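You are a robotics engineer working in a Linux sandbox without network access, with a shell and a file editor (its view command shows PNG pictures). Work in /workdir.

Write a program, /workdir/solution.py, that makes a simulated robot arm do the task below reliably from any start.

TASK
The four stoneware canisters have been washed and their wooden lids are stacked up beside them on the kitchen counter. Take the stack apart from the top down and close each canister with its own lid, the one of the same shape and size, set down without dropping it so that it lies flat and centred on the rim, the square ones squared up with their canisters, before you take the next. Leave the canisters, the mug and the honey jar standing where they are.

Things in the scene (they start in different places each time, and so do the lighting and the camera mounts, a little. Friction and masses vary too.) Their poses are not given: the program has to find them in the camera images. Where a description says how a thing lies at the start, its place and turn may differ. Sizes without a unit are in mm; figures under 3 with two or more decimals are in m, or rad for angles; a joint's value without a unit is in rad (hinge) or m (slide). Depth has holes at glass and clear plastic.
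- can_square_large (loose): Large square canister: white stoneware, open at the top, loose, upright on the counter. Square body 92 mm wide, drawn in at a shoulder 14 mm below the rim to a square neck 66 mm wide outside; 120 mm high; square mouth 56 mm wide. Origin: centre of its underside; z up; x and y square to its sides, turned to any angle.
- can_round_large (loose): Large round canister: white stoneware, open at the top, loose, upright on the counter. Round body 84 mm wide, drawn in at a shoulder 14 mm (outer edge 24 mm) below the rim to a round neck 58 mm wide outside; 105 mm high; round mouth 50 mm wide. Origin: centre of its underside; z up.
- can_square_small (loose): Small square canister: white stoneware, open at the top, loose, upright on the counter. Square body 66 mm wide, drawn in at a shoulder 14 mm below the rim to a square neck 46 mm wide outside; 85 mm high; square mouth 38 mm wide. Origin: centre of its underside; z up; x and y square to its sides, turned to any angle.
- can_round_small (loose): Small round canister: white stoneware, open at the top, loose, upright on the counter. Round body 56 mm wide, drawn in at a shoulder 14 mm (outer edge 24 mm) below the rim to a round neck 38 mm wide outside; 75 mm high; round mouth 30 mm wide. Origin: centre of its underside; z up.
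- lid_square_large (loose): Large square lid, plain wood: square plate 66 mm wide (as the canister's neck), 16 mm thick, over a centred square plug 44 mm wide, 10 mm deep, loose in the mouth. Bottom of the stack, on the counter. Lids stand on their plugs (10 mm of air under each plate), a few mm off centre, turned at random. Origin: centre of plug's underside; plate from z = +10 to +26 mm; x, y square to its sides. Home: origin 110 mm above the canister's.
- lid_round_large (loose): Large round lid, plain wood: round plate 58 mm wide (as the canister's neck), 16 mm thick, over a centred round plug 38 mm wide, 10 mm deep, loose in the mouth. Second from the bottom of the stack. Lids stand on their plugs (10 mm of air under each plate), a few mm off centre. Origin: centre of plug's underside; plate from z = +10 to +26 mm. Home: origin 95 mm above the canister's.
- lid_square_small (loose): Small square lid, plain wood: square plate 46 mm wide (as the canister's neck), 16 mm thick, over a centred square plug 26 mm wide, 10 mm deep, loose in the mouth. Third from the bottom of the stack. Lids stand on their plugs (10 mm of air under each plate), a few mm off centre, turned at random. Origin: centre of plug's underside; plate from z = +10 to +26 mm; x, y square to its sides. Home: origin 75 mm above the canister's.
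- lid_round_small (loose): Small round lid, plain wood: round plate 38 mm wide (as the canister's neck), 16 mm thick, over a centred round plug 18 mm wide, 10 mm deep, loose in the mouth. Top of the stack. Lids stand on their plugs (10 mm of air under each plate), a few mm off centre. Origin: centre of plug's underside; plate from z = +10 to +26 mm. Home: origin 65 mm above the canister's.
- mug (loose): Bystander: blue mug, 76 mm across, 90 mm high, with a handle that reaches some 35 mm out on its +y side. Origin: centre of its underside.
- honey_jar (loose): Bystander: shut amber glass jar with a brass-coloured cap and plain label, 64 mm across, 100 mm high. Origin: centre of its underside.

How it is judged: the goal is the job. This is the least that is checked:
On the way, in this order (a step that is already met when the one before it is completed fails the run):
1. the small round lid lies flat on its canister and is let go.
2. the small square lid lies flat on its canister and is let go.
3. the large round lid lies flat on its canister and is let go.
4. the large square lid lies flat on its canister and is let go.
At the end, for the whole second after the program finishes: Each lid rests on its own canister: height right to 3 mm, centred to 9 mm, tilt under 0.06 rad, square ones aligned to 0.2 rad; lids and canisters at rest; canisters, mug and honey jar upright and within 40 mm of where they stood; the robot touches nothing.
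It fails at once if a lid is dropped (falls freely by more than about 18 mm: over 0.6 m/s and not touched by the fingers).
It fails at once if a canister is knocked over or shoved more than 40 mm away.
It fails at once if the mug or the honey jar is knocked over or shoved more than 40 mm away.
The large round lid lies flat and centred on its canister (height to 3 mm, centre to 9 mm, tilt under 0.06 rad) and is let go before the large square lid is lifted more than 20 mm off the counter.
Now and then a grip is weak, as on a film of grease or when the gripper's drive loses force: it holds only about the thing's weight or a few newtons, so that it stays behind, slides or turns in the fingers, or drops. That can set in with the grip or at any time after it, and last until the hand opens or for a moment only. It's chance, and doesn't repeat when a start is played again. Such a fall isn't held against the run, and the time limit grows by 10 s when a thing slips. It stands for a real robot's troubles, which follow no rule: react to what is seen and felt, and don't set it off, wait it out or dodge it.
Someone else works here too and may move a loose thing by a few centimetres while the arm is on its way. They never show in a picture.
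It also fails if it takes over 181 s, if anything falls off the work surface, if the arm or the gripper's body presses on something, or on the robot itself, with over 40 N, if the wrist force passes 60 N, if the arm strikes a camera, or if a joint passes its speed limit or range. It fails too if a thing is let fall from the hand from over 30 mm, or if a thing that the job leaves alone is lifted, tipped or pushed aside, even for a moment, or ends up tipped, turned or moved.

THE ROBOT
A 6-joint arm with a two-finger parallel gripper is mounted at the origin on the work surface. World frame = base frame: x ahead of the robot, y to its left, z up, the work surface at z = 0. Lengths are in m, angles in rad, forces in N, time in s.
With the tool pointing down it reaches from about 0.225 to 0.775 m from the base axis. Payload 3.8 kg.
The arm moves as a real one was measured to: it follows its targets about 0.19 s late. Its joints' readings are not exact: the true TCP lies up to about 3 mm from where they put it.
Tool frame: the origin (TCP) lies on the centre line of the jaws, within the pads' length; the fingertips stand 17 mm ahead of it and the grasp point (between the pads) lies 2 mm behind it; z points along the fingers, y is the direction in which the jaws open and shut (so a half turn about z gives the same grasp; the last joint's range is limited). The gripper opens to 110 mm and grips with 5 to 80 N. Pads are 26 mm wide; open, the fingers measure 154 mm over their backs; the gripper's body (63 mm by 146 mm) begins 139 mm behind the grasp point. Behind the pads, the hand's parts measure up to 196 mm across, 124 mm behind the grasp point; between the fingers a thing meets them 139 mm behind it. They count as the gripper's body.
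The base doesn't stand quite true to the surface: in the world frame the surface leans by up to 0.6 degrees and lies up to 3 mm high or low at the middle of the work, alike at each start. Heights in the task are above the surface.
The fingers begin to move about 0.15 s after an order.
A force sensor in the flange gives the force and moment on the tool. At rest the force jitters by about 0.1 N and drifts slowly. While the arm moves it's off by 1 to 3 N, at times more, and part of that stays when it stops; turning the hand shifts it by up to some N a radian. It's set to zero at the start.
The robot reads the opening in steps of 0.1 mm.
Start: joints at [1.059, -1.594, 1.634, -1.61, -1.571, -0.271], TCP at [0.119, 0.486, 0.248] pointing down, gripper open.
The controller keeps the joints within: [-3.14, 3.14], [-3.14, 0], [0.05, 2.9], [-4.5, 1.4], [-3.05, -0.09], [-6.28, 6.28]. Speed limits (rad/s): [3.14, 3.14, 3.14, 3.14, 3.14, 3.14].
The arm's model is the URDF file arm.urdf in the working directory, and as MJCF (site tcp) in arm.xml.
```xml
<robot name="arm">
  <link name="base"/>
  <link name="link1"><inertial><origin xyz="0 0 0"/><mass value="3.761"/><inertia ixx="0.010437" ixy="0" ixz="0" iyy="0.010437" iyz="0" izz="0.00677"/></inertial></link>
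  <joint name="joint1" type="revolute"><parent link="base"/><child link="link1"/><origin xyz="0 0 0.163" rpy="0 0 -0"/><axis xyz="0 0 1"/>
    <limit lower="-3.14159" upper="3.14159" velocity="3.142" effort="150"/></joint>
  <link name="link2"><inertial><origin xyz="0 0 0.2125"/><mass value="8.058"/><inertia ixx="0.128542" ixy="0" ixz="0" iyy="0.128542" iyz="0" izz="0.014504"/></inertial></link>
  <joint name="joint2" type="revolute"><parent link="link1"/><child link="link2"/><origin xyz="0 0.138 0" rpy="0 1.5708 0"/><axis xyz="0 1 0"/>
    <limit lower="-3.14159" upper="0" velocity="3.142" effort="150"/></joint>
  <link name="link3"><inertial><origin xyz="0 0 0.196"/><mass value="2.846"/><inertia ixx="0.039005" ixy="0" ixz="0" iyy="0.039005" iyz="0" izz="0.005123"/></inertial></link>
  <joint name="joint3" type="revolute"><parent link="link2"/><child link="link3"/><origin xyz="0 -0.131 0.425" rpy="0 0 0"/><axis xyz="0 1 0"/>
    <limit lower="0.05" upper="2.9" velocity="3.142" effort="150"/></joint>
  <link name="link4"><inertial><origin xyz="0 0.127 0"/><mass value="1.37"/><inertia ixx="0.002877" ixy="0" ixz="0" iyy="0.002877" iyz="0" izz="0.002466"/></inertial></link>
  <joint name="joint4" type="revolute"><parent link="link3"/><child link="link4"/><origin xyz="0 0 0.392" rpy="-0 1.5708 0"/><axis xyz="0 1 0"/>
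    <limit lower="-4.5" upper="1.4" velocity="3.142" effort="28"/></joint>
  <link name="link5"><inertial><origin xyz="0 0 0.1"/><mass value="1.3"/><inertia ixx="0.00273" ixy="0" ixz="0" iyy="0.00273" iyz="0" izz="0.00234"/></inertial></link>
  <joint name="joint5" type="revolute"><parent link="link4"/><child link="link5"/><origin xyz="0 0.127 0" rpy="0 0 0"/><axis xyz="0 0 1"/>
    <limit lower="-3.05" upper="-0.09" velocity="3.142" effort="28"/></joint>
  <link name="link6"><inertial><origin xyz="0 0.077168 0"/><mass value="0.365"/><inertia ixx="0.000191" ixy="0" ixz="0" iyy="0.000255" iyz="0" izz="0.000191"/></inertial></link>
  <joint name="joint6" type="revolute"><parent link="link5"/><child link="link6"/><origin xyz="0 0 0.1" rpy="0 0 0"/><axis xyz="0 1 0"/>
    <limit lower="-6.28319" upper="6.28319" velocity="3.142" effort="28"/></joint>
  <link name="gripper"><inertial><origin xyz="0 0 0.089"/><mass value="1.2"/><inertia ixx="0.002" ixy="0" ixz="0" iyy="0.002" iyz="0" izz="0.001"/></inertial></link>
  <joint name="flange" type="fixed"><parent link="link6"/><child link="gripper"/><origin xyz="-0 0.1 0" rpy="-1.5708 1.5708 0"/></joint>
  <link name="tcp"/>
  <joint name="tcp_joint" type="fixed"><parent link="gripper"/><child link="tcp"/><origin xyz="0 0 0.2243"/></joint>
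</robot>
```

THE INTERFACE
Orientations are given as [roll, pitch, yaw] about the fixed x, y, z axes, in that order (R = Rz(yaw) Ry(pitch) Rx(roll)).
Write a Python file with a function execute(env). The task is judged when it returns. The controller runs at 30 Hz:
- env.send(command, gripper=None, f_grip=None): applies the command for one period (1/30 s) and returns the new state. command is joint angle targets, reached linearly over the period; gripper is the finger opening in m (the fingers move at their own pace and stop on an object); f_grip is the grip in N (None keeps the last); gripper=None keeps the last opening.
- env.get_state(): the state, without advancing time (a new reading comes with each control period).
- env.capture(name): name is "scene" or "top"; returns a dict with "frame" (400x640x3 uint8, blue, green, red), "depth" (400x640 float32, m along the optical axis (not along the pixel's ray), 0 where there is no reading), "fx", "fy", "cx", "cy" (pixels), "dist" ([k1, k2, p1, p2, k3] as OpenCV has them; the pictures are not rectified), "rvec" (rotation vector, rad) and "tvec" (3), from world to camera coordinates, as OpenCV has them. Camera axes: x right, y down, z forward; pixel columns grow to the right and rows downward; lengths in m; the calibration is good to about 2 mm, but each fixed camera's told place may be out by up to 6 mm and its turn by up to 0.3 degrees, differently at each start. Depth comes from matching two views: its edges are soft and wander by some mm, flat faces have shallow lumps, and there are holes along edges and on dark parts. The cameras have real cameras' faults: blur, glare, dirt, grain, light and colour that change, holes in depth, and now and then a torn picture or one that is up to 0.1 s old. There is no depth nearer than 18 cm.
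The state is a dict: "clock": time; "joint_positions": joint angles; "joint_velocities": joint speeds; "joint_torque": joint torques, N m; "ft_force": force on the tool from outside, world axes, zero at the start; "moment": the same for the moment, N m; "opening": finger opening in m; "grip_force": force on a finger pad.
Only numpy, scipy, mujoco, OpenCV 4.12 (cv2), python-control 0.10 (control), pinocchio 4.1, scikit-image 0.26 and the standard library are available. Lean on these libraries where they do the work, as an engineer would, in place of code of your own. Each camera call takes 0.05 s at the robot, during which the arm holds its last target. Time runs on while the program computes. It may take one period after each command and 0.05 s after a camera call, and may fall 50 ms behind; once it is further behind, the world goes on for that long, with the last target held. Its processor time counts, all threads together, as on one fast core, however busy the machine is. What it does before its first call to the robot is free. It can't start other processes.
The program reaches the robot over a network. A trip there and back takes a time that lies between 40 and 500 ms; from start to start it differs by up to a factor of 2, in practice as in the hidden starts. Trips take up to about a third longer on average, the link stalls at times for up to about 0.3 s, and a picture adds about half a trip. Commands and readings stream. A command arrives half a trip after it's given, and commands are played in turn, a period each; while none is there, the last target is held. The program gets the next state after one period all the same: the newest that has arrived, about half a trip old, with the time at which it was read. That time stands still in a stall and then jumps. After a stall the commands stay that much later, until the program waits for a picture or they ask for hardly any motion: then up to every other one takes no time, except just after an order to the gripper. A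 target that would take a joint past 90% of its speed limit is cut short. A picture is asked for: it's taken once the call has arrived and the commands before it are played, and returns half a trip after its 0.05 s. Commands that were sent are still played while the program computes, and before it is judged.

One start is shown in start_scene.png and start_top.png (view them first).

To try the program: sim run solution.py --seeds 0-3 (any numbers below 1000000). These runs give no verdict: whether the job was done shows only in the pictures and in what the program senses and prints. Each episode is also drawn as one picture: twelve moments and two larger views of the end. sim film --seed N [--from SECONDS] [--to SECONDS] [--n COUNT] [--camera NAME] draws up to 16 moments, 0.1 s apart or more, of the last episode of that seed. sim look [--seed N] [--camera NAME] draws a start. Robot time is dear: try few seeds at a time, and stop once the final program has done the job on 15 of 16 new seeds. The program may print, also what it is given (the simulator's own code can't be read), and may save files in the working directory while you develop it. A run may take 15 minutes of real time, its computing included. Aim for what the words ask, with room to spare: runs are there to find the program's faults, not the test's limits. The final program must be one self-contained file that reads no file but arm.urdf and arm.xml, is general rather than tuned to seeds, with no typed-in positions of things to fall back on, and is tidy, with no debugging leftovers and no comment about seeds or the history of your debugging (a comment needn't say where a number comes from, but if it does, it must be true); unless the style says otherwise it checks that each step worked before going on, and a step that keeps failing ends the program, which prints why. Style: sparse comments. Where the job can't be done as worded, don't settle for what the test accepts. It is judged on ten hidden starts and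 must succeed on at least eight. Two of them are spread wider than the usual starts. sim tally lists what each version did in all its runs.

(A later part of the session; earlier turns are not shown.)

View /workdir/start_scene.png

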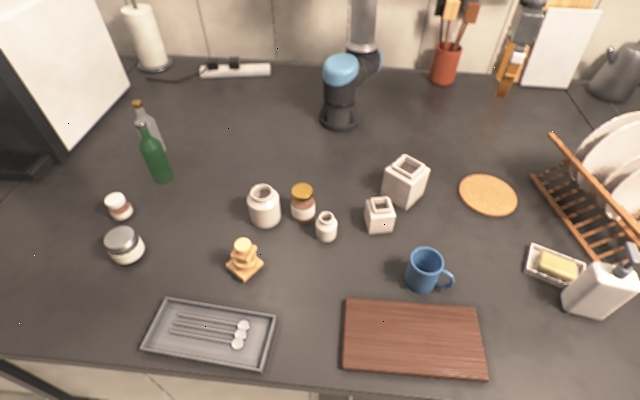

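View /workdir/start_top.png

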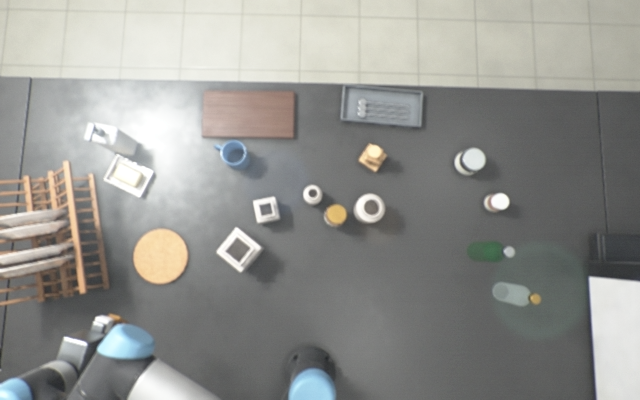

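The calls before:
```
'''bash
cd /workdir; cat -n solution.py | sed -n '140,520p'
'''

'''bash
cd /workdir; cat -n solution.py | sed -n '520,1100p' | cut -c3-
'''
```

```text
   140	    for side in (-1, 1):
   141	        outline = [*FINGER, (FINGER[0, 0], 0), (TIP, 0)]
   142	        solids.append(Solid([(x, side * (opening / 2 + t), z) for x in (-13 * MM, 13 * MM) for z, t in outline]))
   143	        solids.append(box((-15 * MM, 15 * MM), side * (opening / 2 + np.array([11, 43]) * MM), (-127 * MM, -102 * MM)))
   144	    return solids
   145	
   146	
   147	# ---------------------------------------------------------------- seeing
   148	
   149	class View:
   150	    """Rectified colour and depth from one or more shots of a still scene."""
   151	
   152	    def __init__(self, shots, mount):
   153	        shot = shots[0]
   154	        self.K = np.array([[shot["fx"], 0, shot["cx"]], [0, shot["fy"], shot["cy"]], [0, 0, 1]])
   155	        self.told = np.eye(4)
   156	        self.told[:3, :3] = Rotation.from_rotvec(np.ravel(shot["rvec"])).as_matrix()
   157	        self.told[:3, 3] = np.ravel(shot["tvec"])
   158	        rows, cols = shot["depth"].shape
   159	        maps = cv2.initUndistortRectifyMap(self.K, np.array(shot["dist"]), None, self.K, (cols, rows), cv2.CV_32FC1)
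   160	        frames = np.array([s["frame"] for s in shots], np.float32)
   161	        depths = np.array([s["depth"] for s in shots], np.float32)
   162	        frame = np.median(frames, 0) if len(shots) > 2 else frames.mean(0)
   163	        depth = depths.sum(0) / np.maximum((depths > 0).sum(0), 1).astype(np.float32)
   164	        self.frame = cv2.remap(frame, *maps, cv2.INTER_CUBIC)
   165	        self.depth = cv2.remap(depth, *maps, cv2.INTER_NEAREST)
   166	        self.rays = np.dstack([*np.meshgrid((np.arange(cols) - shot["cx"]) / shot["fx"],
   167	                                            (np.arange(rows) - shot["cy"]) / shot["fy"]), np.ones((rows, cols))])
   168	        self.remount(mount)
   169	        smooth = cv2.GaussianBlur(self.frame, (0, 0), 0.8)
   170	        smooth /= np.median(smooth[self.counter][::7], 0)
   171	        self.warmth = (smooth[..., 2] - smooth[..., 0]) / (smooth[..., 2] + smooth[..., 0] + 0.1)
   172	
   173	    def remount(self, mount):
   174	        """mount takes counter coordinates to the world as this camera's calibration has it."""
   175	        self.T = self.told @ mount
   176	        self.eye = np.linalg.inv(self.T)[:3, 3]
   177	        self.cloud = apply(np.linalg.inv(self.T), (self.rays * self.depth[..., None]).reshape(-1, 3))
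   178	        self.cloud = self.cloud.reshape(self.rays.shape)
   179	        near = (abs(self.cloud - MIDDLE) < (0.28, 0.45, 0.025)).all(2)
   180	        self.counter = near & (self.depth > 0)
   181	
   182	    def project(self, points):
   183	        p = apply(self.T, points) @ self.K.T
   184	        return p[..., :2] / p[..., 2:], p[..., 2]
   185	
   186	    def window(self, points, margin):
   187	        uv = self.project(points)[0]
   188	        size = np.array(self.depth.shape[::-1])
   189	        lo = np.clip(uv.min(0).astype(int) - margin, 0, size - 4)
   190	        hi = np.clip(uv.max(0).astype(int) + margin, lo + 4, size)
   191	        return np.s_[lo[1]:hi[1], lo[0]:hi[0]], lo
   192	
   193	    def plan(self, z):
   194	        """Height and warmth of what is seen through each grid cell of the plane at z."""
   195	        uv = self.project(np.dstack([GRID, np.full(GRID.shape[:2], z)]))[0].astype(np.float32)
   196	        valid = (self.depth > 0).astype(np.float32)
   197	        height = cv2.GaussianBlur(self.cloud[..., 2].astype(np.float32) * valid, (0, 0), 0.7)
   198	        height /= cv2.GaussianBlur(valid, (0, 0), 0.7) + 1e-6
   199	        return [cv2.remap(image, uv, None, cv2.INTER_LINEAR) for image in (height, self.warmth)]
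   200	
   201	
   202	def corners(solids, T):
   203	    return apply(T, np.vstack([s.corners for s in solids]))
   204	
   205	
   206	def outline(view, solids, T, blockers=(), parts=False):
   207	    """Visible pieces of the outline (or of each part's): points, pixels, outward normals and lengths in pixels."""
   208	    eye = apply(np.linalg.inv(T), view.eye)
   209	    pieces = []
   210	    for s in solids:
   211	        left, right = (((eye - s.points) * n).sum(1) > 0 for n in (s.left, s.right))
   212	        keep = left ^ right
   213	        pieces.append((s.points[keep], s.along[keep], s.points[keep] - s.corners.mean(0)))
   214	    points, along, outward = (np.vstack(p) @ T[:3, :3].T for p in zip(*pieces))
   215	    points += T[:3, 3]
   216	    beside = np.cross(along, points - view.eye)
   217	    beside *= (np.sign((beside * outward).sum(1)) / np.linalg.norm(beside, axis=1))[:, None]
   218	    uv, depth = view.project(points)
   219	    seen = ndimage.map_coordinates(view.depth, uv.T[::-1], order=0)
   220	    keep = (seen == 0) | (seen > depth - 35 * MM)
   221	    for group, place, limit in [(solids, T, 1 if parts else 2), *[(*b, 1) for b in blockers]]:
   222	        eye, local = (apply(np.linalg.inv(place), p) for p in (view.eye, points + 0.3 * MM * beside))
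   223	        for s in group:
   224	            keep &= s.hit(eye, local - eye) > limit
   225	    normal = (view.project(points + along)[0] - uv) @ [[0, 1], [-1, 0]]
   226	    length = np.linalg.norm(normal, axis=1) + 1e-9
   227	    normal *= (np.sign(((view.project(points + MM * beside)[0] - uv) * normal).sum(1)) / length)[:, None]
   228	    return points[keep], uv[keep], normal[keep], length[keep]
   229	
   230	
   231	class EdgeImage:
   232	    """Colour gradients around one place in a view."""
   233	    ZOOM = 3
   234	    CHANNELS = np.array([[0.33, 0.33, 0.33], [-0.9, 0, 0.9], [-0.4, 0.8, -0.4]], np.float32)
   235	
   236	    def __init__(self, view, points, margin):
   237	        self.view = view
   238	        window, self.origin = view.window(points, margin)
   239	        patch = cv2.resize(cv2.transform(view.frame[window], self.CHANNELS), None,
   240	                           fx=self.ZOOM, fy=self.ZOOM, interpolation=cv2.INTER_CUBIC)
   241	        gy, gx = np.gradient(cv2.GaussianBlur(patch, (0, 0), 0.7 * self.ZOOM) * self.ZOOM, axis=(0, 1))
   242	        self.tensor = np.dstack([(gx * gx).sum(2), (gx * gy).sum(2), (gy * gy).sum(2)])
   243	
   244	    def strength(self, uv, normal):
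   245	        """Gradient along the normals at uv (tries x pieces x 2), less that across them."""
   246	        at = ((uv - self.origin + 0.5) * self.ZOOM - 0.5).astype(np.float32)
   247	        xx, xy, yy = cv2.remap(self.tensor, at, None, cv2.INTER_LINEAR).transpose(2, 0, 1)
   248	        nx, ny = normal.T.astype(np.float32)
   249	        energy = np.maximum(xx * nx * nx + 2 * xy * nx * ny + yy * ny * ny, 0)
   250	        return np.sqrt(energy) - 0.5 * np.sqrt(np.maximum(xx + yy - energy, 0))
   251	
   252	
   253	def render(view, window, solids, T):
   254	    back = np.linalg.inv(view.T @ T)
   255	    rays = view.rays[window] @ back[:3, :3].T
   256	    return np.min([s.hit(back[:3, 3], rays.reshape(-1, 3)) for s in solids], 0).reshape(rays.shape[:2])
   257	
   258	
   259	def expected_depth(view, solids, T, blockers=(), inset=1):
   260	    """Window on a thing, its depth there, and the pixels that lie well inside its unhidden part."""
   261	    window, _ = view.window(corners(solids, T), 3)
   262	    depth = render(view, window, solids, T)
   263	    mask = np.isfinite(depth)
   264	    for group, place in blockers:
   265	        mask &= render(view, window, group, place) > depth
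   266	    soft = ndimage.gaussian_filter(np.where(mask, depth, 0), 1) / (ndimage.gaussian_filter(1.0 * mask, 1) + 1e-9)
   267	    return window, soft, ndimage.binary_erosion(mask, iterations=inset)
   268	
   269	
   270	def fit(views, solids, T, reach, turns=(0.0,), blockers=(), parts=False, rounds=4):
   271	    """Match outline and depth within reach (x, y, z) of T. Returns the pose and the mean edge strength."""
   272	    images = [EdgeImage(v, corners(solids, T), 10 + int(max(reach) / (2 * MM))) for v in views]
   273	    steps = np.ceil(np.array(reach) / (2 * MM))
   274	    shifts = np.array(list(itertools.product(*[np.arange(-n, n + 1) * 2 * MM for n in steps])))
   275	
   276	    def edges(place):
   277	        found = [(im, *outline(im.view, solids, place, blockers, parts)) for im in images]
   278	        return [f for f in found if len(f[1])]
   279	
   280	    def search(place):
   281	        score, total = np.zeros(len(shifts)), 10.0
   282	        for im, points, uv, normal, length in edges(place):
   283	            moved = im.view.project(points.mean(0) + shifts)[0] - im.view.project(points.mean(0))[0]
   284	            score += np.tanh(im.strength(uv + moved[:, None], normal) / 25) @ length
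   285	            total += length.sum()
   286	        score -= 0.02 * total * ((shifts / max(reach)) ** 2).sum(1)
   287	        return nudged(place, shifts[score.argmax()]), score.max() / total
   288	
   289	    T, strength = max((search(nudged(T, turn=turn)) for turn in turns), key=lambda found: found[1])
   290	
   291	    # Robust least squares over x, y, z and turn; edge gaps are in pixels, depth gaps in units of 6 mm.
   292	    stiffness = np.array([*np.where(reach, 4 * MM, 1e-6), 0.1 if len(turns) > 1 else 1e-6]) ** -2
   293	    offsets = np.linspace(-1.5, 1.5, 13)
   294	    for _ in range(rounds):
   295	        terms = []
   296	        for im, points, uv, normal, length in edges(T):
   297	            profile = np.maximum(im.strength(uv + offsets[:, None, None] * normal, normal), 0.1)
   298	            gap = offsets @ profile ** 6 / (profile ** 6).sum(0)
   299	            motions = [*np.eye(3), np.cross((0, 0, 1), points - T[:3, 3])]
   300	            J = [((im.view.project(points + MM * m)[0] - uv) * normal).sum(1) / MM for m in motions]
   301	            terms.append((np.array(J), gap, length * np.tanh(profile.max(0) / 12) ** 2 / (1 + (gap / 0.7) ** 2) ** 2))
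   302	        for view in views:
   303	            window, depth, mask = expected_depth(view, solids, T, blockers, inset=3)
   304	            mask &= view.depth[window] > 0
   305	            slope = np.dstack(np.gradient(depth)[::-1])[mask]
   306	            (uv, z), (uv_moved, z_moved) = view.project(T[:3, 3]), view.project(T[:3, 3] + MM * np.eye(3))
   307	            J = ((z_moved - z)[:, None] - (uv_moved - uv) @ slope.T) / MM / (6 * MM)
   308	            gap = (view.depth[window] - depth)[mask] / (6 * MM)
   309	            weight = (np.linalg.norm(slope, axis=1) < 8 * MM) / (1 + (gap / 1.5) ** 2) ** 2
   310	            terms.append((np.vstack([J, np.zeros(len(gap))]), gap, weight))
   311	        J, gap, weight = (np.hstack(t) for t in zip(*terms))
   312	        step = np.linalg.solve(J * weight @ J.T + np.diag(stiffness), J * weight @ gap)
   313	        T = nudged(T, step[:3], step[3])
   314	    return T, strength
   315	
   316	
   317	@dataclass
   318	class Evidence:
   319	    """Shares of a thing's pixels that are in sight and, of those, at the right depth; and their colour."""
   320	    shown: float = 0.0
   321	    agree: float = 0.0
   322	    warmth: float = 0.0
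   323	
   324	    @property
   325	    def support(self):
   326	        return self.shown * self.agree
   327	
   328	
   329	def evidence(view, solids, T, blockers=(), tolerance=12 * MM):
   330	    window, depth, mask = expected_depth(view, solids, T, blockers)
   331	    error = (view.depth[window] - depth)[mask]
   332	    shown = error > -35 * MM
   333	    if shown.sum() < 8:
   334	        return Evidence()
   335	    return Evidence(shown.mean(), (abs(error[shown]) < tolerance).mean(), np.median(view.warmth[window][mask][shown]))
   336	
   337	
   338	def has_moved(earlier, view, solids, T, blockers):
   339	    """Whether a thing that the earlier view showed at T has left that place."""
   340	    before, now = evidence(earlier, solids, T), evidence(view, solids, T, blockers)
   341	    if before.shown < IN_SIGHT:
   342	        return False
   343	    best, _ = fit([view], solids, T, (40 * MM, 40 * MM, 0), blockers=blockers, rounds=1)
   344	    elsewhere = apart(best, T) > 8 * MM and evidence(view, solids, best, blockers).support > now.support + 0.03
   345	    return elsewhere or now.support < 0.7 * before.support
   346	
   347	
   348	class PileImage:
   349	    """A view's window on a pile of upright lids. Wood on wood shows little edge, so the pile is matched whole."""
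   350	    ZOOM = 4
   351	
   352	    def __init__(self, view, points):
   353	        self.view = view
   354	        window, self.origin = view.window(points, 9)
   355	        patch = cv2.GaussianBlur(cv2.transform(view.frame[window], EdgeImage.CHANNELS), (0, 0), 0.6)
   356	        slope = np.array(np.gradient(patch, axis=(0, 1)))
   357	        self.slope = (slope / (1 + (slope ** 2).sum((0, 3))[..., None] / 100) ** 0.3).reshape(-1, 3)
   358	        self.height = view.cloud[window][..., 2]
   359	        self.valid = (view.depth[window] > 0) & (self.height < points[:, 2].max() + 20 * MM)
   360	
   361	    def misfit(self, pile):
   362	        """Draws wood, top faces, the topmost face and height in mm, and compares them with the picture."""
   363	        rows, cols = self.height.shape
   364	        canvas = np.zeros((rows * self.ZOOM, cols * self.ZOOM, 4), np.uint8)
   365	        for pair, T in pile:
   366	            for solid in pair.lid[::-1]:
   367	                points = apply(T, solid.corners)
   368	                uv = np.int32(((self.view.project(points)[0] - self.origin + 0.5) * self.ZOOM - 0.5) * 16)
   369	                z = points[:, 2] / MM
   370	                cv2.fillConvexPoly(canvas, cv2.convexHull(uv), (255, 0, 0, z.mean()), shift=4)
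   371	            cv2.fillConvexPoly(canvas, uv[len(uv) // 2:], (255, 255, 255 * (pair is pile[-1][0]), z.max()), shift=4)
   372	        drawn = cv2.resize(canvas, (cols, rows), interpolation=cv2.INTER_AREA).astype(np.float32)
   373	        shades = np.array(np.gradient(cv2.GaussianBlur(drawn[..., :3], (0, 0), 1.0), axis=(0, 1))).reshape(-1, 3)
   374	        match = shades.T @ self.slope
   375	        explained = (match * np.linalg.solve(shades.T @ shades + np.eye(3), match)).sum()
   376	        error = (cv2.GaussianBlur(drawn[..., 3], (0, 0), 1.3) - self.height / MM)[self.valid]
   377	        return np.log1p((error / 8) ** 2).sum() - explained / 100
   378	
   379	
   380	def fit_pile(views, pile):
   381	    """Pattern search over the places and turns of (pair, pose) entries, bottom first."""
   382	    images = [PileImage(v, np.vstack([corners(p.lid, T) for p, T in pile])) for v in views]
   383	
   384	    def cost(trial):
   385	        stagger = np.diff([T[:2, 3] for _, T in trial], axis=0) / (5 * MM)
   386	        return sum(im.misfit(trial) for im in images) + (stagger ** 2).sum()
   387	
   388	    best = cost(pile)
   389	    all_round = np.arange(1, 12) * np.pi / 24
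   390	    for step, turns in ((4 * MM, all_round), (2 * MM, all_round), (MM, (-0.06, 0.06)), (MM / 2, (-0.03, 0.03))):
   391	        slides = [(step * np.array(d), 0) for d in ((1, 0, 0), (-1, 0, 0), (0, 1, 0), (0, -1, 0))]
   392	        batches = [(range(len(pile)), slides)]
   393	        batches += [([i], [((0, 0, 0), t) for t in turns]) for i, (p, _) in enumerate(pile) if p.square]
   394	        batches += [([i], slides) for i in range(len(pile))]
   395	        for _ in range(5):
   396	            before = best
   397	            for group, moves in batches:
   398	                trials = [[(p, nudged(T, *m) if i in group else T) for i, (p, T) in enumerate(pile)] for m in moves]
   399	                best, pile = min([(best, pile), *((cost(t), t) for t in trials)], key=lambda found: found[0])
   400	            if best == before:
   401	                break
   402	    return pile
   403	
   404	
   405	def peaks(inside, outside, square, inner, outer, near=None):
   406	    """Best places and turns at which the mask `inner` lies on the map `inside` and `outer` off the map `outside`.
   407	
   408	    The masks are functions of the distance from the axis (for a square, along the farther side).
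   409	    """
   410	    x, y = np.meshgrid(*[np.arange(-27, 28) * CELL] * 2, indexing="ij")
   411	    yaws = np.arange(6) * np.pi / 12 if square else [0.0]
   412	    maps = []
   413	    for yaw in yaws:
   414	        c, s = np.cos(yaw), np.sin(yaw)
   415	        r = np.maximum(abs(c * x + s * y), abs(c * y - s * x)) if square else np.hypot(x, y)
   416	        on, off = (cv2.filter2D(np.float32(m), -1, k(r) / k(r).sum()) for m, k in ((inside, inner), (outside, outer)))
   417	        maps.append(on * (1 - off))
   418	    score = cv2.GaussianBlur(np.max(maps, 0), (0, 0), 0.7)
   419	    radius = np.linalg.norm(GRID, axis=2)
   420	    score[(radius < REACH[0]) | (radius > REACH[1])] = 0
   421	    if near is not None:
   422	        score[np.linalg.norm(GRID - near[:2, 3], axis=2) > 0.09] = 0
   423	    for _ in range(3):
   424	        cell = np.unravel_index(score.argmax(), score.shape)
   425	        if score[cell] < 0.3:
   426	            return
   427	        yield GRID[cell], yaws[np.argmax([m[cell] for m in maps])], score[cell]
   428	        score[np.linalg.norm(GRID - GRID[cell], axis=2) < 0.04] = 0
   429	
   430	
   431	def level(view):
   432	    """Mount that puts the counter, as this view's depth shows it, at z = 0."""
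   433	    points = view.cloud[view.counter][::3] - MIDDLE
   434	    A = np.c_[points[:, :2], np.ones(len(points))]
   435	    plane = np.array([0, 0, np.median(points[:, 2])])
   436	    for limit in (10 * MM, 6 * MM, 5 * MM, 5 * MM):
   437	        flat = abs(points[:, 2] - A @ plane) < limit
   438	        plane = np.linalg.lstsq(A[flat], points[flat, 2], rcond=None)[0]
   439	    return pose(MIDDLE + (0, 0, plane[2]), pitch=-plane[0], roll=plane[1]) @ pose(-MIDDLE)
   440	
   441	
   442	def fit_can(views, pair, T, reach, blockers=()):
   443	    turns = np.arange(-2, 3) * 0.08 if pair.square else (0.0,)
   444	    return fit(views, pair.can, T, (reach, reach, 0), turns, [([pair.opening], T), *blockers])[0]
   445	
   446	
   447	def can_evidence(view, pair, T):
   448	    return evidence(view, pair.can, T, [([pair.opening], T)])
   449	
   450	
   451	def find_can(top, pair, near=None):
   452	    """A white shoulder of the right size and height: around a hollow anywhere, or open or shut near a place."""
   453	    height, warmth = top.plan(pair.height - 10 * MM)
   454	    mouth, body = pair.mouth / 2, pair.body / 2
   455	    hollow = mouth - 6 * MM if near is None else 0
   456	    found = []
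   457	    for xy, yaw, score in peaks((abs(height - pair.height + 18 * MM) < 18 * MM) & (abs(warmth) < 0.2),
   458	                                height > pair.height - 35 * MM, pair.square,
   459	                                lambda r: (r > mouth + 2 * MM) & (r < body - 2 * MM),
   460	                                lambda r: (r < hollow) | (abs(r - body - 9.5 * MM) < 1.5 * MM), near):
   461	        T = fit_can([top], pair, pose((*xy, 0), yaw), 12 * MM)
   462	        shut = evidence(top, [pair.opening], T).agree if hollow else 0
   463	        found.append((score * can_evidence(top, pair, T).agree * (1 - shut), T))
   464	    score, T = max(found, key=lambda f: f[0], default=(0, None))
   465	    return T if score > 0.25 else None
   466	
   467	
   468	def find_pile(views, pairs, near=None):
   469	    """The stack of these lids (bottom first) as (pair, pose) entries, or None. Glare can bleach wood: shape decides."""
   470	    z, half = len(pairs) * LID, pairs[-1].neck / 2
   471	    height, _ = views[0].plan(z)
   472	    found = []
   473	    for xy, yaw, score in peaks(abs(height - z) < 12 * MM, height > z - 13 * MM, pairs[-1].square,
   474	                                lambda r: r < half - 4 * MM, lambda r: abs(r - half - 8 * MM) < 2 * MM, near):
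   475	        if found and score < max(f[0] for f in found):
   476	            break
   477	        pile = fit_pile(views, [(p, pose((*xy, i * LID), yaw)) for i, p in enumerate(pairs)])
   478	        seen = [evidence(v, *pile_shape(pile)) for v in views]
   479	        agree = np.average([e.agree for e in seen], weights=[e.shown + 0.01 for e in seen])
   480	        wooden = max(e.warmth for e in seen) > 0.04
   481	        found.append((score * agree * max(e.shown for e in seen) * wooden, pile))
   482	    score, pile = max(found, key=lambda f: f[0], default=(0, None))
   483	    return pile if score > 0.58 else None
   484	
   485	
   486	def pile_shape(pile):
   487	    """The plates of a pile as one group of solids, and its pose."""
   488	    origin = pile[-1][1][:3, 3]
   489	    return [Solid(corners(p.lid[:1], T) - origin) for p, T in pile], pose(origin)
   490	
   491	
   492	def find_fallen(views, pair, ground):
   493	    """A lid lying any way up; ground is the height that each pixel of the top view would have without it."""
   494	    top = views[0]
   495	    height = np.where(top.depth > 0, top.cloud[..., 2], 0)
   496	    radius = np.linalg.norm(top.cloud[..., :2], axis=2)
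   497	    fresh = (height > ground + 9 * MM) & (radius > REACH[0] - 0.03) & (radius < REACH[1] + 0.03)
   498	    fresh &= ~ndimage.binary_dilation(height > 0.17, iterations=5)
   499	    labels, _ = ndimage.label(ndimage.binary_opening(fresh, np.ones((4, 4))))
   500	    found = []
   501	    for label in np.argsort(-np.bincount(labels.ravel())[1:])[:3] + 1:
   502	        blob = (labels == label) & (top.depth > 0)
   503	        if blob.sum() < 25:
   504	            continue
   505	        summit = np.percentile(height[blob], 90)
   506	        for tilt in np.radians((0, 180, 90, 45)):
   507	            tries = []
   508	            for yaw in pair.turns[::2] if tilt % np.pi == 0 else np.arange(16) * np.pi / 8:
   509	                T = pose(yaw=yaw, pitch=tilt)
   510	                points = corners(pair.lid, T)
   511	                support = max(summit - np.ptp(points[:, 2]), 0)
   512	                T[:3, 3] = (*(top.cloud[blob].mean(0) - corners(pair.lid[:1], T).mean(0))[:2],
   513	                            support * (support > 5 * MM) - points[:, 2].min())
   514	                T, strength = fit(views, pair.lid, T, (10 * MM, 10 * MM, 0), rounds=0)
   515	                tries.append((strength, T))
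   516	            for _, T in sorted(tries, key=lambda t: -t[0])[:3]:
   517	                turns = (-0.12, 0, 0.12) if len(tries) > 1 else (0.0,)
   518	                T, strength = fit(views, pair.lid, T, (4 * MM, 4 * MM, 2 * MM), turns)
   519	                like = np.mean([likeness(v, pair.lid, T, ground if v is top else 0) for v in views])
   520	                found.append((strength * like * (1 if tilt else 1.12), T))
```

```text
 520	                found.append((strength * like * (1 if tilt else 1.12), T))
 521	    score, T = max(found, key=lambda f: f[0], default=(0, None))
 522	    return T if score > 0.18 else None
 523	
 524	
 525	def likeness(view, solids, T, ground):
 526	    """From 0 to 1, how well the blurred heights of a thing on the ground match those seen on it."""
 527	    window, _ = view.window(corners(solids, T), 5)
 528	    depth = render(view, window, solids, T)
 529	    mask = np.isfinite(depth)
 530	    height = view.eye[2] + np.where(mask, depth, 0) * (view.rays[window] @ view.T[:3, 2])
 531	    height = ndimage.gaussian_filter(np.where(mask, height, np.broadcast_to(ground, view.depth.shape)[window]), 1.3)
 532	    error = (view.cloud[window][..., 2] - height)[mask & (view.depth[window] > 0)]
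 533	    return np.exp(-0.5 * (error / (5 * MM)) ** 2).sum() / (len(error) + 1)
 534	
 535	
 536	# ---------------------------------------------------------------- moving
 537	
 538	RATE = 30
 539	JOINT_SPEED = 1.7
 540	GRIP, LOOSE_GRIP = 20.0, 6.0
 541	TRAVEL = 0.21                       # TCP height between jobs
 542	LANE = 0.26                         # with the hand this near the base the top camera sees the work
 543	TIGHT = -4 * MM                     # least room accepted; depth's soft edges make things look wider
 544	MAX_LEAN = 1.26
 545	BITE = 13 * MM                      # of a plate's side between the pads
 546	
 547	
 548	def hand_pose(place):
 549	    """place is (x, y, z, turn, forward tilt) of the TCP; at zero the hand points down and its jaws lie along y."""
 550	    return pose(place[:3], yaw=place[3], pitch=np.pi - place[4])
 551	
 552	
 553	class Arm:
 554	    def __init__(self, env):
 555	        self.env = env
 556	        self.model = mujoco.MjModel.from_xml_path("arm.xml")
 557	        self.data = mujoco.MjData(self.model)
 558	        self.state = env.get_state()
 559	        self.q = np.array(self.state["joint_positions"])
 560	        self.place = np.array([0, 0, 0, yaw_of(self.forward(self.q)), 0.0])
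 561	        self.register(np.eye(4), np.zeros((3, 3)))
 562	
 563	    def register(self, base, bias):
 564	        """base takes counter to base coordinates; bias is seen less reckoned TCP, linear in (1, x, y) about MIDDLE."""
 565	        self.base, self.bias = base, bias
 566	        self.place[:3] = self.tcp(self.q)[:3, 3]
 567	
 568	    def forward(self, q):
 569	        self.data.qpos[:] = q
 570	        mujoco.mj_kinematics(self.model, self.data)
 571	        T = np.eye(4)
 572	        T[:3, :3], T[:3, 3] = self.data.site("tcp").xmat.reshape(3, 3), self.data.site("tcp").xpos
 573	        return T
 574	
 575	    def offset(self, T):
 576	        return np.r_[1, (T[:3, 3] - MIDDLE)[:2]] @ self.bias
 577	
 578	    def inverse(self, T, q):
 579	        goal = self.base @ nudged(T, -self.offset(T))
 580	        J = np.zeros((6, 6))
 581	        for _ in range(12):
 582	            now = self.forward(q)
 583	            error = np.r_[(goal - now)[:3, 3], Rotation.from_matrix(goal[:3, :3] @ now[:3, :3].T).as_rotvec()]
 584	            if abs(error).max() < 1e-5:
 585	                low, high = self.model.jnt_range.T
 586	                if (q > low + 0.03).all() and (q < high - 0.03).all():
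 587	                    return q
 588	                break
 589	            mujoco.mj_comPos(self.model, self.data)
 590	            mujoco.mj_jacSite(self.model, self.data, J[:3], J[3:], self.data.site("tcp").id)
 591	            q = q + np.clip(np.linalg.solve(J, error), -0.1, 0.1)
 592	        raise Failure(f"the arm cannot reach {T[:3, 3].round(3)}")
 593	
 594	    def follow(self, places):
 595	        """Joint angles along a path, each solved from the last so that the arm keeps its posture."""
 596	        joints = [self.q]
 597	        for place in places:
 598	            joints.append(self.inverse(hand_pose(place), joints[-1]))
 599	        return joints[1:]
 600	
 601	    def tcp(self, q):
 602	        T = np.linalg.inv(self.base) @ self.forward(q)
 603	        return nudged(T, self.offset(T))
 604	
 605	    def measured(self):
 606	        return self.tcp(self.state["joint_positions"])
 607	
 608	    def hand(self):
 609	        return hand_shape(self.state["opening"]), self.measured()
 610	
 611	    def room(self, place, obstacles, opening):
 612	        """Least gap of hand and wrist, taken as spheres, to obstacles, counter and the rest of the arm."""
 613	        try:
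 614	            tool = self.forward(self.follow(np.linspace(self.place, place, 8))[-1])
 615	        except Failure:
 616	            return -1.0
 617	        shoulder, elbow, *wrist = self.data.xpos[2:7].copy()
 618	        hand = [(0, side * y, z) for side in (-1, 1) for y, z in ((opening / 2 + 0.01, -0.06), (0.04, -0.12), (0.04, -0.18))]
 619	        centres = np.vstack([apply(tool, np.array([*hand, (0, 0, -0.25)])), wrist])
 620	        radii = np.array([0.025, 0.035, 0.05] * 2 + [0.045] + [0.07] * 3)
 621	        side = (shoulder - self.data.xpos[1]) * 0.95
 622	        body = np.vstack([np.linspace((0, 0, 0), self.data.xpos[1], 5), np.linspace(shoulder, elbow + side, 10)])
 623	        forearm = np.linspace(elbow, wrist[0], 10)
 624	        return min((obstacles.query(centres)[0] - radii).min(), (centres[:, 2] - radii).min() + 20 * MM,
 625	                   (cdist(centres, body).min(1) - radii - 0.075).min(),
 626	                   (cdist(centres[:7], forearm).min(1) - radii[:7] - 0.05).min())
 627	
 628	    def send(self, **grip):
 629	        self.state = self.env.send(self.q, **grip)
 630	
 631	    def move(self, place, speed=0.3, stop=None, steady=False):
 632	        """Straight move at a mean speed. Returns False if stop() cut it short."""
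 633	        start, change = self.place, np.array(place, float) - self.place
 634	        length = np.linalg.norm(change[:3])
 635	        seconds = max(length / speed, abs(change[3:]).max() / 0.9, np.sqrt(length / 0.15), 0.2)
 636	        while True:
 637	            t = np.linspace(0, 1, int(seconds * RATE) + 1)[1:]
 638	            places = start + change * (t if steady else (1 - np.cos(np.pi * t)) / 2)[:, None]
 639	            joints = self.follow(places)
 640	            haste = abs(np.diff(joints, axis=0)).max() * RATE / JOINT_SPEED
 641	            if haste < 1:
 642	                break
 643	            seconds *= 1.05 * haste
 644	        for self.place, self.q in zip(places, joints):
 645	            self.send()
 646	            if stop and stop():
 647	                return False
 648	        return True
 649	
 650	    def to_height(self, z, **how):
 651	        return self.move([*self.place[:2], z, *self.place[3:]], **how)
 652	
 653	    def settle(self, stop=None, tolerance=6e-4):
 654	        for _ in range(3 * RATE):
 655	            self.send()
 656	            if stop and stop():
 657	                return False
 658	            if abs(self.state["joint_positions"] - self.q).max() < tolerance:
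 659	                break
 660	        return True
 661	
 662	    def force(self, periods=6):
 663	        readings = []
 664	        for _ in range(periods):
 665	            self.send()
 666	            readings.append(self.state["ft_force"])
 667	        return np.mean(readings, 0)
 668	
 669	    def open(self, width):
 670	        self.send(gripper=width)
 671	        for _ in range(3 * RATE):
 672	            if abs(self.state["opening"] - width) < 1.5 * MM:
 673	                return
 674	            self.send()
 675	        raise Failure("the fingers do not reach the opening asked for")
 676	
 677	    def close(self, width):
 678	        """Closes gently on a thing of about this width, until the fingers have stopped. Returns the opening."""
 679	        for opening in np.arange(self.state["opening"], width - 8 * MM, -2.5 * MM):
 680	            self.send(gripper=opening, f_grip=GRIP)
 681	        history = []
 682	        self.send(gripper=0.0)
 683	        for _ in range(2 * RATE):
 684	            self.send()
 685	            history.append(self.state["opening"] if self.state["grip_force"] > 1 else np.nan)
 686	            if len(history) >= 10 and np.ptp(history[-10:]) < 0.4 * MM:
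 687	                break
 688	        return self.state["opening"]
 689	
 690	    def lower(self, z, speed, limit, stop=None):
 691	        """Goes down to z unless the hand meets a force over limit first; then it holds there and returns True."""
 692	        rest = self.force()[2]
 693	        pushes = [0.0]
 694	
 695	        def touched():
 696	            pushes.append(self.state["ft_force"][2] - rest)
 697	            return min(pushes[-2:]) > limit or (stop and stop())
 698	
 699	        if self.to_height(z, speed=speed, stop=touched, steady=True) and self.settle(touched):
 700	            return False
 701	        self.place[2] = self.measured()[2, 3]
 702	        self.q = self.inverse(hand_pose(self.place), self.q)
 703	        self.settle(tolerance=1.5e-3)
 704	        return True
 705	
 706	
 707	def clearance(points, place, opening):
 708	    """Least level distance from the upright hand to obstacles, each point standing for a column down to the counter."""
 709	    rise = points[:, 2] - (place[2] - TIP) + 8 * MM
 710	    points, rise = points[rise > 0], rise[rise > 0]
 711	    local = abs(apply(np.linalg.inv(pose(place[:3], place[3])), points))
 712	    along = opening / 2 + np.interp(rise, (0.04, 0.07, 0.12), (0.022, 0.034, 0.043))
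 713	    along = np.where(rise > 0.15, np.maximum(along, 0.073), along)
 714	    across = np.interp(rise, (0.15, 0.155, 0.22, 0.23), (0.015, 0.032, 0.032, 0.05))
 715	    gap = np.c_[local[:, 0] - across, local[:, 1] - along]
 716	    distance = np.linalg.norm(np.maximum(gap, 0), axis=1) + np.minimum(gap.max(1), 0)
 717	    return np.sort(np.r_[distance, 1, 1, 1])[2]
 718	
 719	
 720	# ---------------------------------------------------------------- the job
 721	
 722	TRIES = 6
 723	TIME_LIMIT, LID_TIME = 181.0, 24.0
 724	
 725	
 726	class Retry(Exception):
 727	    """This try at a lid has gone wrong; look again and start it over."""
 728	
 729	
 730	class Job:
 731	    def __init__(self, env):
 732	        self.env = env
 733	        self.arm = Arm(env)
 734	        self.mounts = {"top": np.eye(4), "scene": np.eye(4)}
 735	        self.cans = {}
 736	        self.closed = []
 737	        self.pile = self.views = self.first = self.ground = self.obstacles = None
 738	
 739	    def say(self, text):
 740	        print(f"{self.arm.state['clock']:6.1f} s  {text}")
 741	
 742	    def view(self, name, shots=1):
 743	        view = View([self.env.capture(name) for _ in range(shots)], self.mounts[name])
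 744	        self.arm.state = self.env.get_state()
 745	        return view
 746	
 747	    def survey(self):
 748	        """Levels both cameras, finds canisters and stack, and aligns the scene camera with the top one."""
 749	        top, scene = self.views = self.view("top", 3), self.view("scene", 3)
 750	        for name, view in zip(self.mounts, self.views):
 751	            self.mounts[name] = self.mounts[name] @ level(view)
 752	            view.remount(self.mounts[name])
 753	        shifts = []
 754	        for pair in PAIRS:
 755	            T = self.cans[pair.name] = find_can(top, pair)
 756	            if T is None:
 757	                raise Retry(f"the {pair.name} canister is not to be seen")
 758	            shifts.append((fit_can([scene], pair, T, 28 * MM) - T)[:3, 3])
 759	        self.mounts["scene"] = self.mounts["scene"] @ pose(np.median(shifts, 0))
 760	        scene.remount(self.mounts["scene"])
 761	        self.pile = find_pile(self.views, PAIRS[::-1])
 762	        if self.pile is None:
 763	            raise Retry("the stack of lids is not to be seen")
 764	        self.first = top
 765	        bare = np.linalg.norm(top.cloud[..., :2] - self.pile[0][1][:2, 3], axis=2) < 0.06
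 766	        self.ground = np.where(bare | (top.depth == 0) | (top.cloud[..., 2] > 0.32), 0, top.cloud[..., 2])
 767	
 768	    def calibrate(self):
 769	        """Shows the tilted hand to both cameras and learns how far it is from where the joints put it."""
 770	        arm = self.arm
 771	        arm.register(self.mounts["top"], arm.bias)
 772	        arm.send(gripper=60 * MM)
 773	        places, errors = [], []
 774	        for x, y in ((0.48, 0.27), (0.67, 0.0), (0.5, -0.26)):
 775	            arm.move((x, y, TRAVEL, 0, 0.8))
 776	            arm.settle()
 777	            for _ in range(2):
 778	                views = self.view("top"), self.view("scene")
 779	                shape, T = arm.hand()
 780	                seen, strength = fit(views, shape, T, (18 * MM, 18 * MM, 12 * MM), parts=True)
 781	                agree = min(evidence(v, shape[:1], seen).agree for v in views)
 782	                if strength > 0.2 and agree > 0.6:
 783	                    places.append(np.r_[1, (T[:3, 3] - MIDDLE)[:2]])
 784	                    errors.append((seen - T)[:3, 3])
 785	                    break
 786	        if not errors:
 787	            raise Failure("the cameras do not find the hand, so they cannot be tied to the arm")
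 788	        A = np.array(places)
 789	        arm.register(arm.base, np.linalg.solve(A.T @ A + np.diag([0, 0.04, 0.04]), A.T @ np.array(errors)))
 790	
 791	    def look(self, y):
 792	        """Draws the hand back, to about y if it hides nothing there, and takes fresh views and obstacles."""
 793	        arm = self.arm
 794	        if arm.place[2] < TRAVEL - 5 * MM:
 795	            arm.to_height(TRAVEL, speed=0.15)
 796	        near_base = [T[1, 3] for T in (self.pile[0][1], *self.cans.values()) if T[0, 3] < LANE + 0.08]
 797	        y = min(np.linspace(-0.22, 0.22, 9), key=lambda at: (sum(abs(t - 1.5 * at) < 0.2 for t in near_base), abs(at - y)))
 798	        arm.move((LANE, y, TRAVEL, 0, 0))
 799	        arm.settle()
 800	        self.views = self.view("top", 2), self.view("scene")
 801	        top = self.views[0]
 802	        at_hand = (abs(top.cloud - arm.place[:3]) < (0.06, 0.11, 1)).all(2) & (top.cloud[..., 2] > 0.15)
 803	        own = ndimage.binary_dilation((at_hand | (top.cloud[..., 2] > 0.32)) & (top.depth > 0), iterations=5)
 804	        points = np.where(own[..., None], self.first.cloud, top.cloud)
 805	        raised = (abs(points - (0.5, 0, 0.165)) < (0.35, 0.7, 0.155)).all(2)
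 806	        points = points[raised & ((points[..., 2] > 25 * MM) | ndimage.binary_opening(raised, np.ones((3, 3))))]
 807	        # Of a glass bottle depth shows only the cap, so tall things are taken to be wider lower down.
 808	        tall = points[points[:, 2] > 0.18][::4] * (1, 1, 0.75)
 809	        ring = [tall + 18 * MM * np.array([np.cos(a), np.sin(a), 0]) for a in np.arange(6) * np.pi / 3]
 810	        self.obstacles = np.vstack([points, *ring])
 811	
 812	    def locate_can(self, pair):
 813	        top, known = self.views[0], self.cans[pair.name]
 814	
 815	        def refined(T):
 816	            shut = evidence(top, pair.lid[:1], pair.seat(T)).agree > 0.4
< truncated lines 298-321 >
...(lid, seat) / MM:.1f} mm off centre, "
 841	                         f"{rise / MM:+.1f} mm high, turned {twist:+.2f} rad")
 842	                return lid, apart(lid, seat) if rise < 3 * MM and abs(twist) < 0.15 else np.inf
 843	        return None, np.inf
 844	
 845	    def locate_lid(self, pair):
 846	        """The pile that the lid tops: the stack, or the lid alone if it has fallen."""
 847	        below = [p for p in PAIRS[::-1] if p is not pair and p not in self.closed]
 848	        pile = find_pile(self.views, [*below, pair], self.pile[0][1])
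 849	        if pile:
 850	            self.pile = pile
 851	            return pile
 852	        rest = below and (find_pile(self.views, below, self.pile[0][1]) or self.pile[:len(below)])
 853	        placed = [(p, p.seat(self.cans[p.name])) for p in self.closed if p is not pair]
 854	        top, ground = self.views[0], self.ground.copy()
 855	        for p, T in rest + placed:
 856	            window, _ = top.window(corners(p.lid, T), 4)
 857	            mask = ndimage.binary_dilation(np.isfinite(render(top, window, p.lid, T)), iterations=2)
 858	            ground[window] = np.maximum(ground[window], mask * (T[2, 3] + LID))
 859	        lid = find_fallen(self.views, pair, ground)
 860	        if lid is None:
 861	            raise Retry(f"the {pair.name} lid is not to be seen")
 862	        self.say(f"the {pair.name} lid lies at {lid[:3, 3].round(3)}, tilted {np.degrees(tilt_of(lid)):.0f} degrees")
 863	        return [(pair, lid)]
 864	
 865	    def part_of(self, solids, T):
 866	        """Which obstacle points belong to a thing, or lie under it."""
 867	        own = corners(solids, T)
 868	        centre = own[:, :2].mean(0)
 869	        radius = np.linalg.norm(own[:, :2] - centre, axis=1).max() + 12 * MM
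 870	        return ((np.linalg.norm(self.obstacles[:, :2] - centre, axis=1) < radius)
 871	                & (self.obstacles[:, 2] < own[:, 2].max() + 12 * MM))
 872	
 873	    def choose_turn(self, pair, solids, T, xyz, opening):
 874	        """Hand turn at a lid or canister, and the room it leaves; open to the scene camera if the neighbours allow."""
 875	        others = self.obstacles[~self.part_of(solids, T)]
 876	        sight = np.arctan2(*(self.views[1].eye - xyz)[1::-1])
 877	        count = 1 if abs(T[2, 2]) < 0.9 else 2 if pair.square else 12
 878	        turns = (sight if count == 12 else yaw_of(T)) + np.arange(count) * np.pi / count
 879	        turns = sight + wrap(turns - sight, np.pi)
 880	        room = np.array([clearance(others, (*xyz, turn), opening) for turn in turns])
 881	        best = np.argmax(np.minimum(room, 15 * MM) - 4 * MM * abs(turns - sight))
 882	        return turns[best], room[best]
 883	
 884	    def passing_height(self, goal, width, hang):
 885	        """Lowest TCP height at which the hand, with a load hanging below the fingertips, clears the way to goal."""
 886	        way = np.linspace(self.arm.place[:4], goal[:4], 16)
 887	        for z in np.arange(goal[2], 0.36, 10 * MM):
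 888	            if all(clearance(self.obstacles, (x, y, z - hang - 12 * MM, turn), width) > 25 * MM for x, y, _, turn in way):
 889	                break
 890	        return z
 891	
 892	    def pick(self, pair, pile):
 893	        """Grips the top lid of a pile by its plate. Returns the lid's pose in the hand."""
 894	        arm, T = self.arm, pile[-1][1]
 895	        middle = apply(T, np.array([0, 0, PLUG + PLATE / 2]))
 896	        tcp = np.array([*middle[:2], max(middle[2] + PLATE / 2 - BITE, 4 * MM) + TIP])
 897	        for opening in pair.neck + np.array([26, 18, 12]) * MM:
 898	            turn, room = self.choose_turn(pair, pair.lid, T, tcp, opening)
 899	            if room > 4 * MM:
 900	                break
 901	        if room < TIGHT:
 902	            raise Retry(f"there is no room for the fingers at the {pair.name} lid")
 903	        hover = np.array([*tcp[:2], corners(pair.lid, T)[:, 2].max() + 15 * MM + TIP, turn, 0])
 904	        arm.send(gripper=opening)
 905	        arm.move([*hover[:2], max(TRAVEL, self.passing_height(hover, opening, 0)), turn, 0])
 906	        arm.open(opening)
 907	        arm.move(hover, speed=0.15)
 908	        arm.settle()
 909	        if has_moved(self.views[1], self.view("scene"), *pile_shape(pile), [arm.hand()]):
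 910	            raise Retry(f"the {pair.name} lid has been moved")
 911	        sure = room > 4 * MM and evidence(self.views[1], *pile_shape(pile)).shown >= IN_SIGHT
 912	        if arm.lower(tcp[2], 0.025 if sure else 0.005, limit=4):
 913	            raise Retry("the fingers touched something on the way down")
 914	        for _ in range(3):
 915	            width = arm.close(pair.neck)
 916	            if not -9 * MM < width - pair.neck < 2 * MM:
 917	                arm.open(opening)
 918	                raise Retry(f"the fingers closed to {width / MM:.0f} mm on the {pair.name} lid")
 919	            if arm.state["grip_force"] > 0.6 * GRIP:
 920	                taken = self.part_of(pair.lid, T)
 921	                self.obstacles[taken, 2] = np.minimum(self.obstacles[taken, 2], corners(pair.lid[:1], T)[:, 2].min())
 922	                return np.linalg.inv(arm.measured()) @ T
 923	            self.say("the grip is weak; gripping again")
 924	            arm.open(opening)
 925	        raise Retry("the grip stays weak")
 926	
 927	    def lost(self, pair):
 928	        return self.arm.state["opening"] < pair.neck - 14 * MM
 929	
 930	    def check_held(self, pair):
 931	        if self.lost(pair):
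 932	            raise Retry(f"the {pair.name} lid slipped from the fingers")
 933	
 934	    def carry(self, pair, place, speed):
 935	        self.arm.move(place, speed, stop=lambda: self.lost(pair))
 936	        self.check_held(pair)
 937	
 938	    def carry_over(self, pair, goal, hang):
 939	        """Lifts the held lid and brings it above goal, no higher than the things on the way call for."""
 940	        arm = self.arm
 941	        z = max(self.passing_height(goal, pair.neck, hang), arm.place[2] + 25 * MM)
 942	        self.carry(pair, [*arm.place[:2], z, *arm.place[3:]], 0.08)
 943	        self.carry(pair, [*goal[:2], z, goal[3], 0], 0.2)
 944	
 945	    def lean_on_counter(self, pair, held, lean, doubt=7 * MM):
 946	        """Sets the held lid down on a free spot with the hand leaning, which turns it about the jaw axis."""
 947	        arm, opening = self.arm, pair.neck + 20 * MM
 948	        z = -corners(pair.lid, hand_pose((0, 0, 0, 0, lean)) @ held)[:, 2].min()
 949	        columns = KDTree(np.vstack([self.obstacles * (1, 1, share) for share in (1, 0.66, 0.33)]))
 950	        spots = [(x, y, z) for x in np.arange(LANE + 0.06, 0.6, 0.04) for y in np.arange(-0.3, 0.31, 0.05)]
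 951	        spots = [s for s, gap in zip(spots, columns.query(spots)[0]) if gap > 0.075]
 952	        spots.sort(key=lambda s: np.linalg.norm(s - arm.place[:3]))
 953	        turns = sorted(np.arange(-3, 5) * np.pi / 4, key=abs)
 954	        for spot, turn in itertools.product(spots, turns):
 955	            if all(arm.room((*spot[:2], z + rise, turn, lean), columns, opening) > 15 * MM for rise in (0, 0.05)):
 956	                break
 957	        else:
 958	            raise Failure(f"there is no free spot on which to turn the {pair.name} lid")
 959	        self.carry_over(pair, (*spot[:2], 0.1, turn), pair.neck / 2 + 5 * MM)
 960	        self.carry(pair, (*spot[:2], z + 0.05, turn, lean), 0.1)
 961	        self.carry(pair, (*spot[:2], z + doubt, turn, lean), 0.05)
 962	        arm.settle()
 963	        arm.lower(z - 7 * MM, 0.004, limit=2.5)
 964	        arm.open(opening)
 965	        arm.to_height(z + 0.05, speed=0.06)
 966	        arm.move((*spot[:2], TRAVEL, turn, 0))
 967	
 968	    def right(self, pair, held):
 969	        """Turns a lid that was picked up askew towards upright, as far as the hand can lean."""
 970	        lean = min(tilt_of(self.arm.measured() @ held), MAX_LEAN)
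 971	        self.lean_on_counter(pair, held, min(lean, -lean, key=lambda t: tilt_of(hand_pose((0, 0, 0, 0, t)) @ held)))
 972	
 973	    def misalignment(self, scene, pair, lid, can, reach):
 974	        """How much farther the lid is from the canister in the picture than in these poses, level."""
 975	        hand = self.arm.hand()
 976	        seen_lid, _ = fit([scene], pair.lid, lid, (reach, reach, 0), blockers=[hand])
 977	        seen_can = fit_can([scene], pair, can, 4 * MM, [hand, (pair.lid, seen_lid)])
 978	        return np.clip((seen_lid - lid - seen_can + can)[:3, 3], -reach - MM, reach + MM) * (1, 1, 0)
 979	
 980	    def place(self, pair, held):
 981	        """Carries the held lid to its canister, lowers it until it rests there, and lets go."""
 982	        arm, misses, trim = self.arm, 0, np.zeros(3)
 983	        gripped, release = arm.state["opening"], pair.neck + 12 * MM
 984	
 985	        def above_seat(rise):
 986	            offset = hand_pose((0, 0, 0, turn, 0))[:3, :3] @ held[:3, 3]
 987	            return np.array([*(pair.seat(can)[:3, 3] - offset - trim + (0, 0, rise)), turn, 0])
 988	
 989	        def shifted():
 990	            return abs(arm.state["opening"] - gripped) > 0.5 * MM
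 991	
 992	        def lower(rise, limit):
 993	            """Creeps down and returns how far above the reckoned seat the hand has stopped."""
 994	            arm.lower(above_seat(rise)[2], 0.004, limit, stop=lambda: self.lost(pair))
 995	            self.check_held(pair)
 996	            return arm.place[2] - above_seat(0)[2]
 997	
 998	        for _ in range(5):
 999	            can, turn = self.cans[pair.name], 0.0
1000	            turn, room = self.choose_turn(pair, pair.can, can, above_seat(0)[:3], release)
1001	            if room < TIGHT:
1002	                raise Failure(f"there is no room for the hand at the {pair.name} canister")
1003	            hover = above_seat(PLUG + 15 * MM)
1004	            if np.linalg.norm(hover[:2] - arm.place[:2]) > 20 * MM:
1005	                self.carry_over(pair, hover, LID - BITE)
1006	            self.carry(pair, hover, 0.08)
1007	            arm.settle()
1008	            scene = self.view("scene", 2)
1009	            self.check_held(pair)
1010	            lid = arm.measured() @ held
1011	            if has_moved(self.views[1], scene, pair.can, can, [arm.hand(), (pair.lid, lid)]):
1012	                self.say(f"the {pair.name} canister has been moved")
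1013	                self.look(can[1, 3])
1014	                self.check_held(pair)
1015	                self.locate_can(pair)
1016	                continue
1017	            # One camera cannot tell a lid that has slid down from one that is off centre.
1018	            if not shifted():
1019	                if not misses:
1020	                    trim = 0.4 * self.misalignment(scene, pair, lid, can, 4 * MM)
1021	                self.carry(pair, above_seat(PLUG + 4 * MM), 0.03)
1022	                arm.settle()
1023	            slid = shifted()
1024	            gap = lower(-3.5 * MM, 2.5)
1025	            if slid:
1026	                self.say("the lid has shifted in the fingers")
1027	            elif gap > PLUG - 3 * MM and misses < 2:
1028	                scene = self.view("scene", 2)
1029	                seated = pose(pair.seat(can)[:3, 3], turn)
1030	                perched = nudged(seated, (0, 0, PLUG) - trim)
1031	                high, low = (evidence(scene, pair.lid[:1], T, [arm.hand()], 6 * MM).agree for T in (perched, seated))
1032	                if high > low - 0.15:
1033	                    self.say("the plug has missed the mouth")
1034	                    trim, misses = self.misalignment(scene, pair, perched, can, 12 * MM), misses + 1
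1035	                    self.carry(pair, arm.place + (0, 0, 8 * MM, 0, 0), 0.02)
1036	                    gripped = arm.state["opening"]
1037	                    continue
1038	            if gap > 2.5 * MM:
1039	                # A loose grip lets a lid that has turned in the fingers come flat on the rim.
1040	                arm.send(f_grip=LOOSE_GRIP)
1041	                gap = lower(MM, 3)
1042	            if gap > BITE + MM:
1043	                self.say("the lid hangs askew; setting it down to grip it afresh")
1044	                arm.send(f_grip=GRIP)
1045	                return self.lean_on_counter(pair, held, 0.0, doubt=25 * MM)
1046	            arm.open(release)
1047	            arm.to_height(arm.place[2] + 25 * MM, speed=0.06)
1048	            return
1049	        raise Failure(f"the {pair.name} lid cannot be brought to its canister")
1050	
1051	    def close_can(self, pair, handled):
1052	        """Works on one lid until it is seen to lie well on its canister."""
1053	        time_to_spare = self.arm.state["clock"] + LID_TIME * (len(PAIRS) - len(self.closed) + 2) < TIME_LIMIT
1054	        allowed = 6 * MM if time_to_spare and not handled else 8.5 * MM
1055	        for attempt in range(TRIES + 1):
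1056	            lane = self.pile[0][1][1, 3]
1057	            try:
1058	                self.locate_can(pair)
1059	                lid, offset = self.lid_on_can(pair) if handled else (None, np.inf)
1060	                if offset < allowed:
1061	                    return
1062	                if attempt == TRIES:
1063	                    break
1064	                if lid is not None and self.arm.state["clock"] + LID_TIME > TIME_LIMIT:
1065	                    raise Failure(f"the {pair.name} lid lies badly and there is no time to set it again")
1066	                pile = self.locate_lid(pair) if lid is None else [(pair, lid)]
1067	                held = self.pick(pair, pile)
1068	                handled, allowed = True, allowed if lid is None else 8.5 * MM
1069	                if tilt_of(pile[-1][1]) > 0.3:
1070	                    self.right(pair, held)
1071	                    lane = -np.copysign(1, self.arm.place[1])
1072	                else:
1073	                    self.place(pair, held)
1074	            except Retry as why:
1075	                self.say(why)
1076	                if self.arm.state["grip_force"] > 1 and not self.lost(pair):
1077	                    raise Failure(f"{why}, with the lid still in the hand")
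1078	                lane = -np.copysign(1, self.arm.place[1])
1079	            self.look(lane)
1080	        raise Failure(f"the {pair.name} lid is still not on its canister after {TRIES} tries")
1081	
1082	    def run(self):
1083	        for attempt in range(3):
1084	            try:
1085	                self.survey()
1086	                break
1087	            except Retry as why:
1088	                if attempt == 2:
1089	                    raise Failure(why)
1090	        self.calibrate()
1091	        self.look(self.pile[0][1][1, 3])
1092	        for pair in PAIRS:
1093	            self.close_can(pair, handled=False)
1094	            self.closed.append(pair)
1095	        for pair in PAIRS[:-1]:
1096	            self.close_can(pair, handled=True)
1097	        self.say("all four canisters are closed")
1098	
1099	
1100	def execute(env):
```

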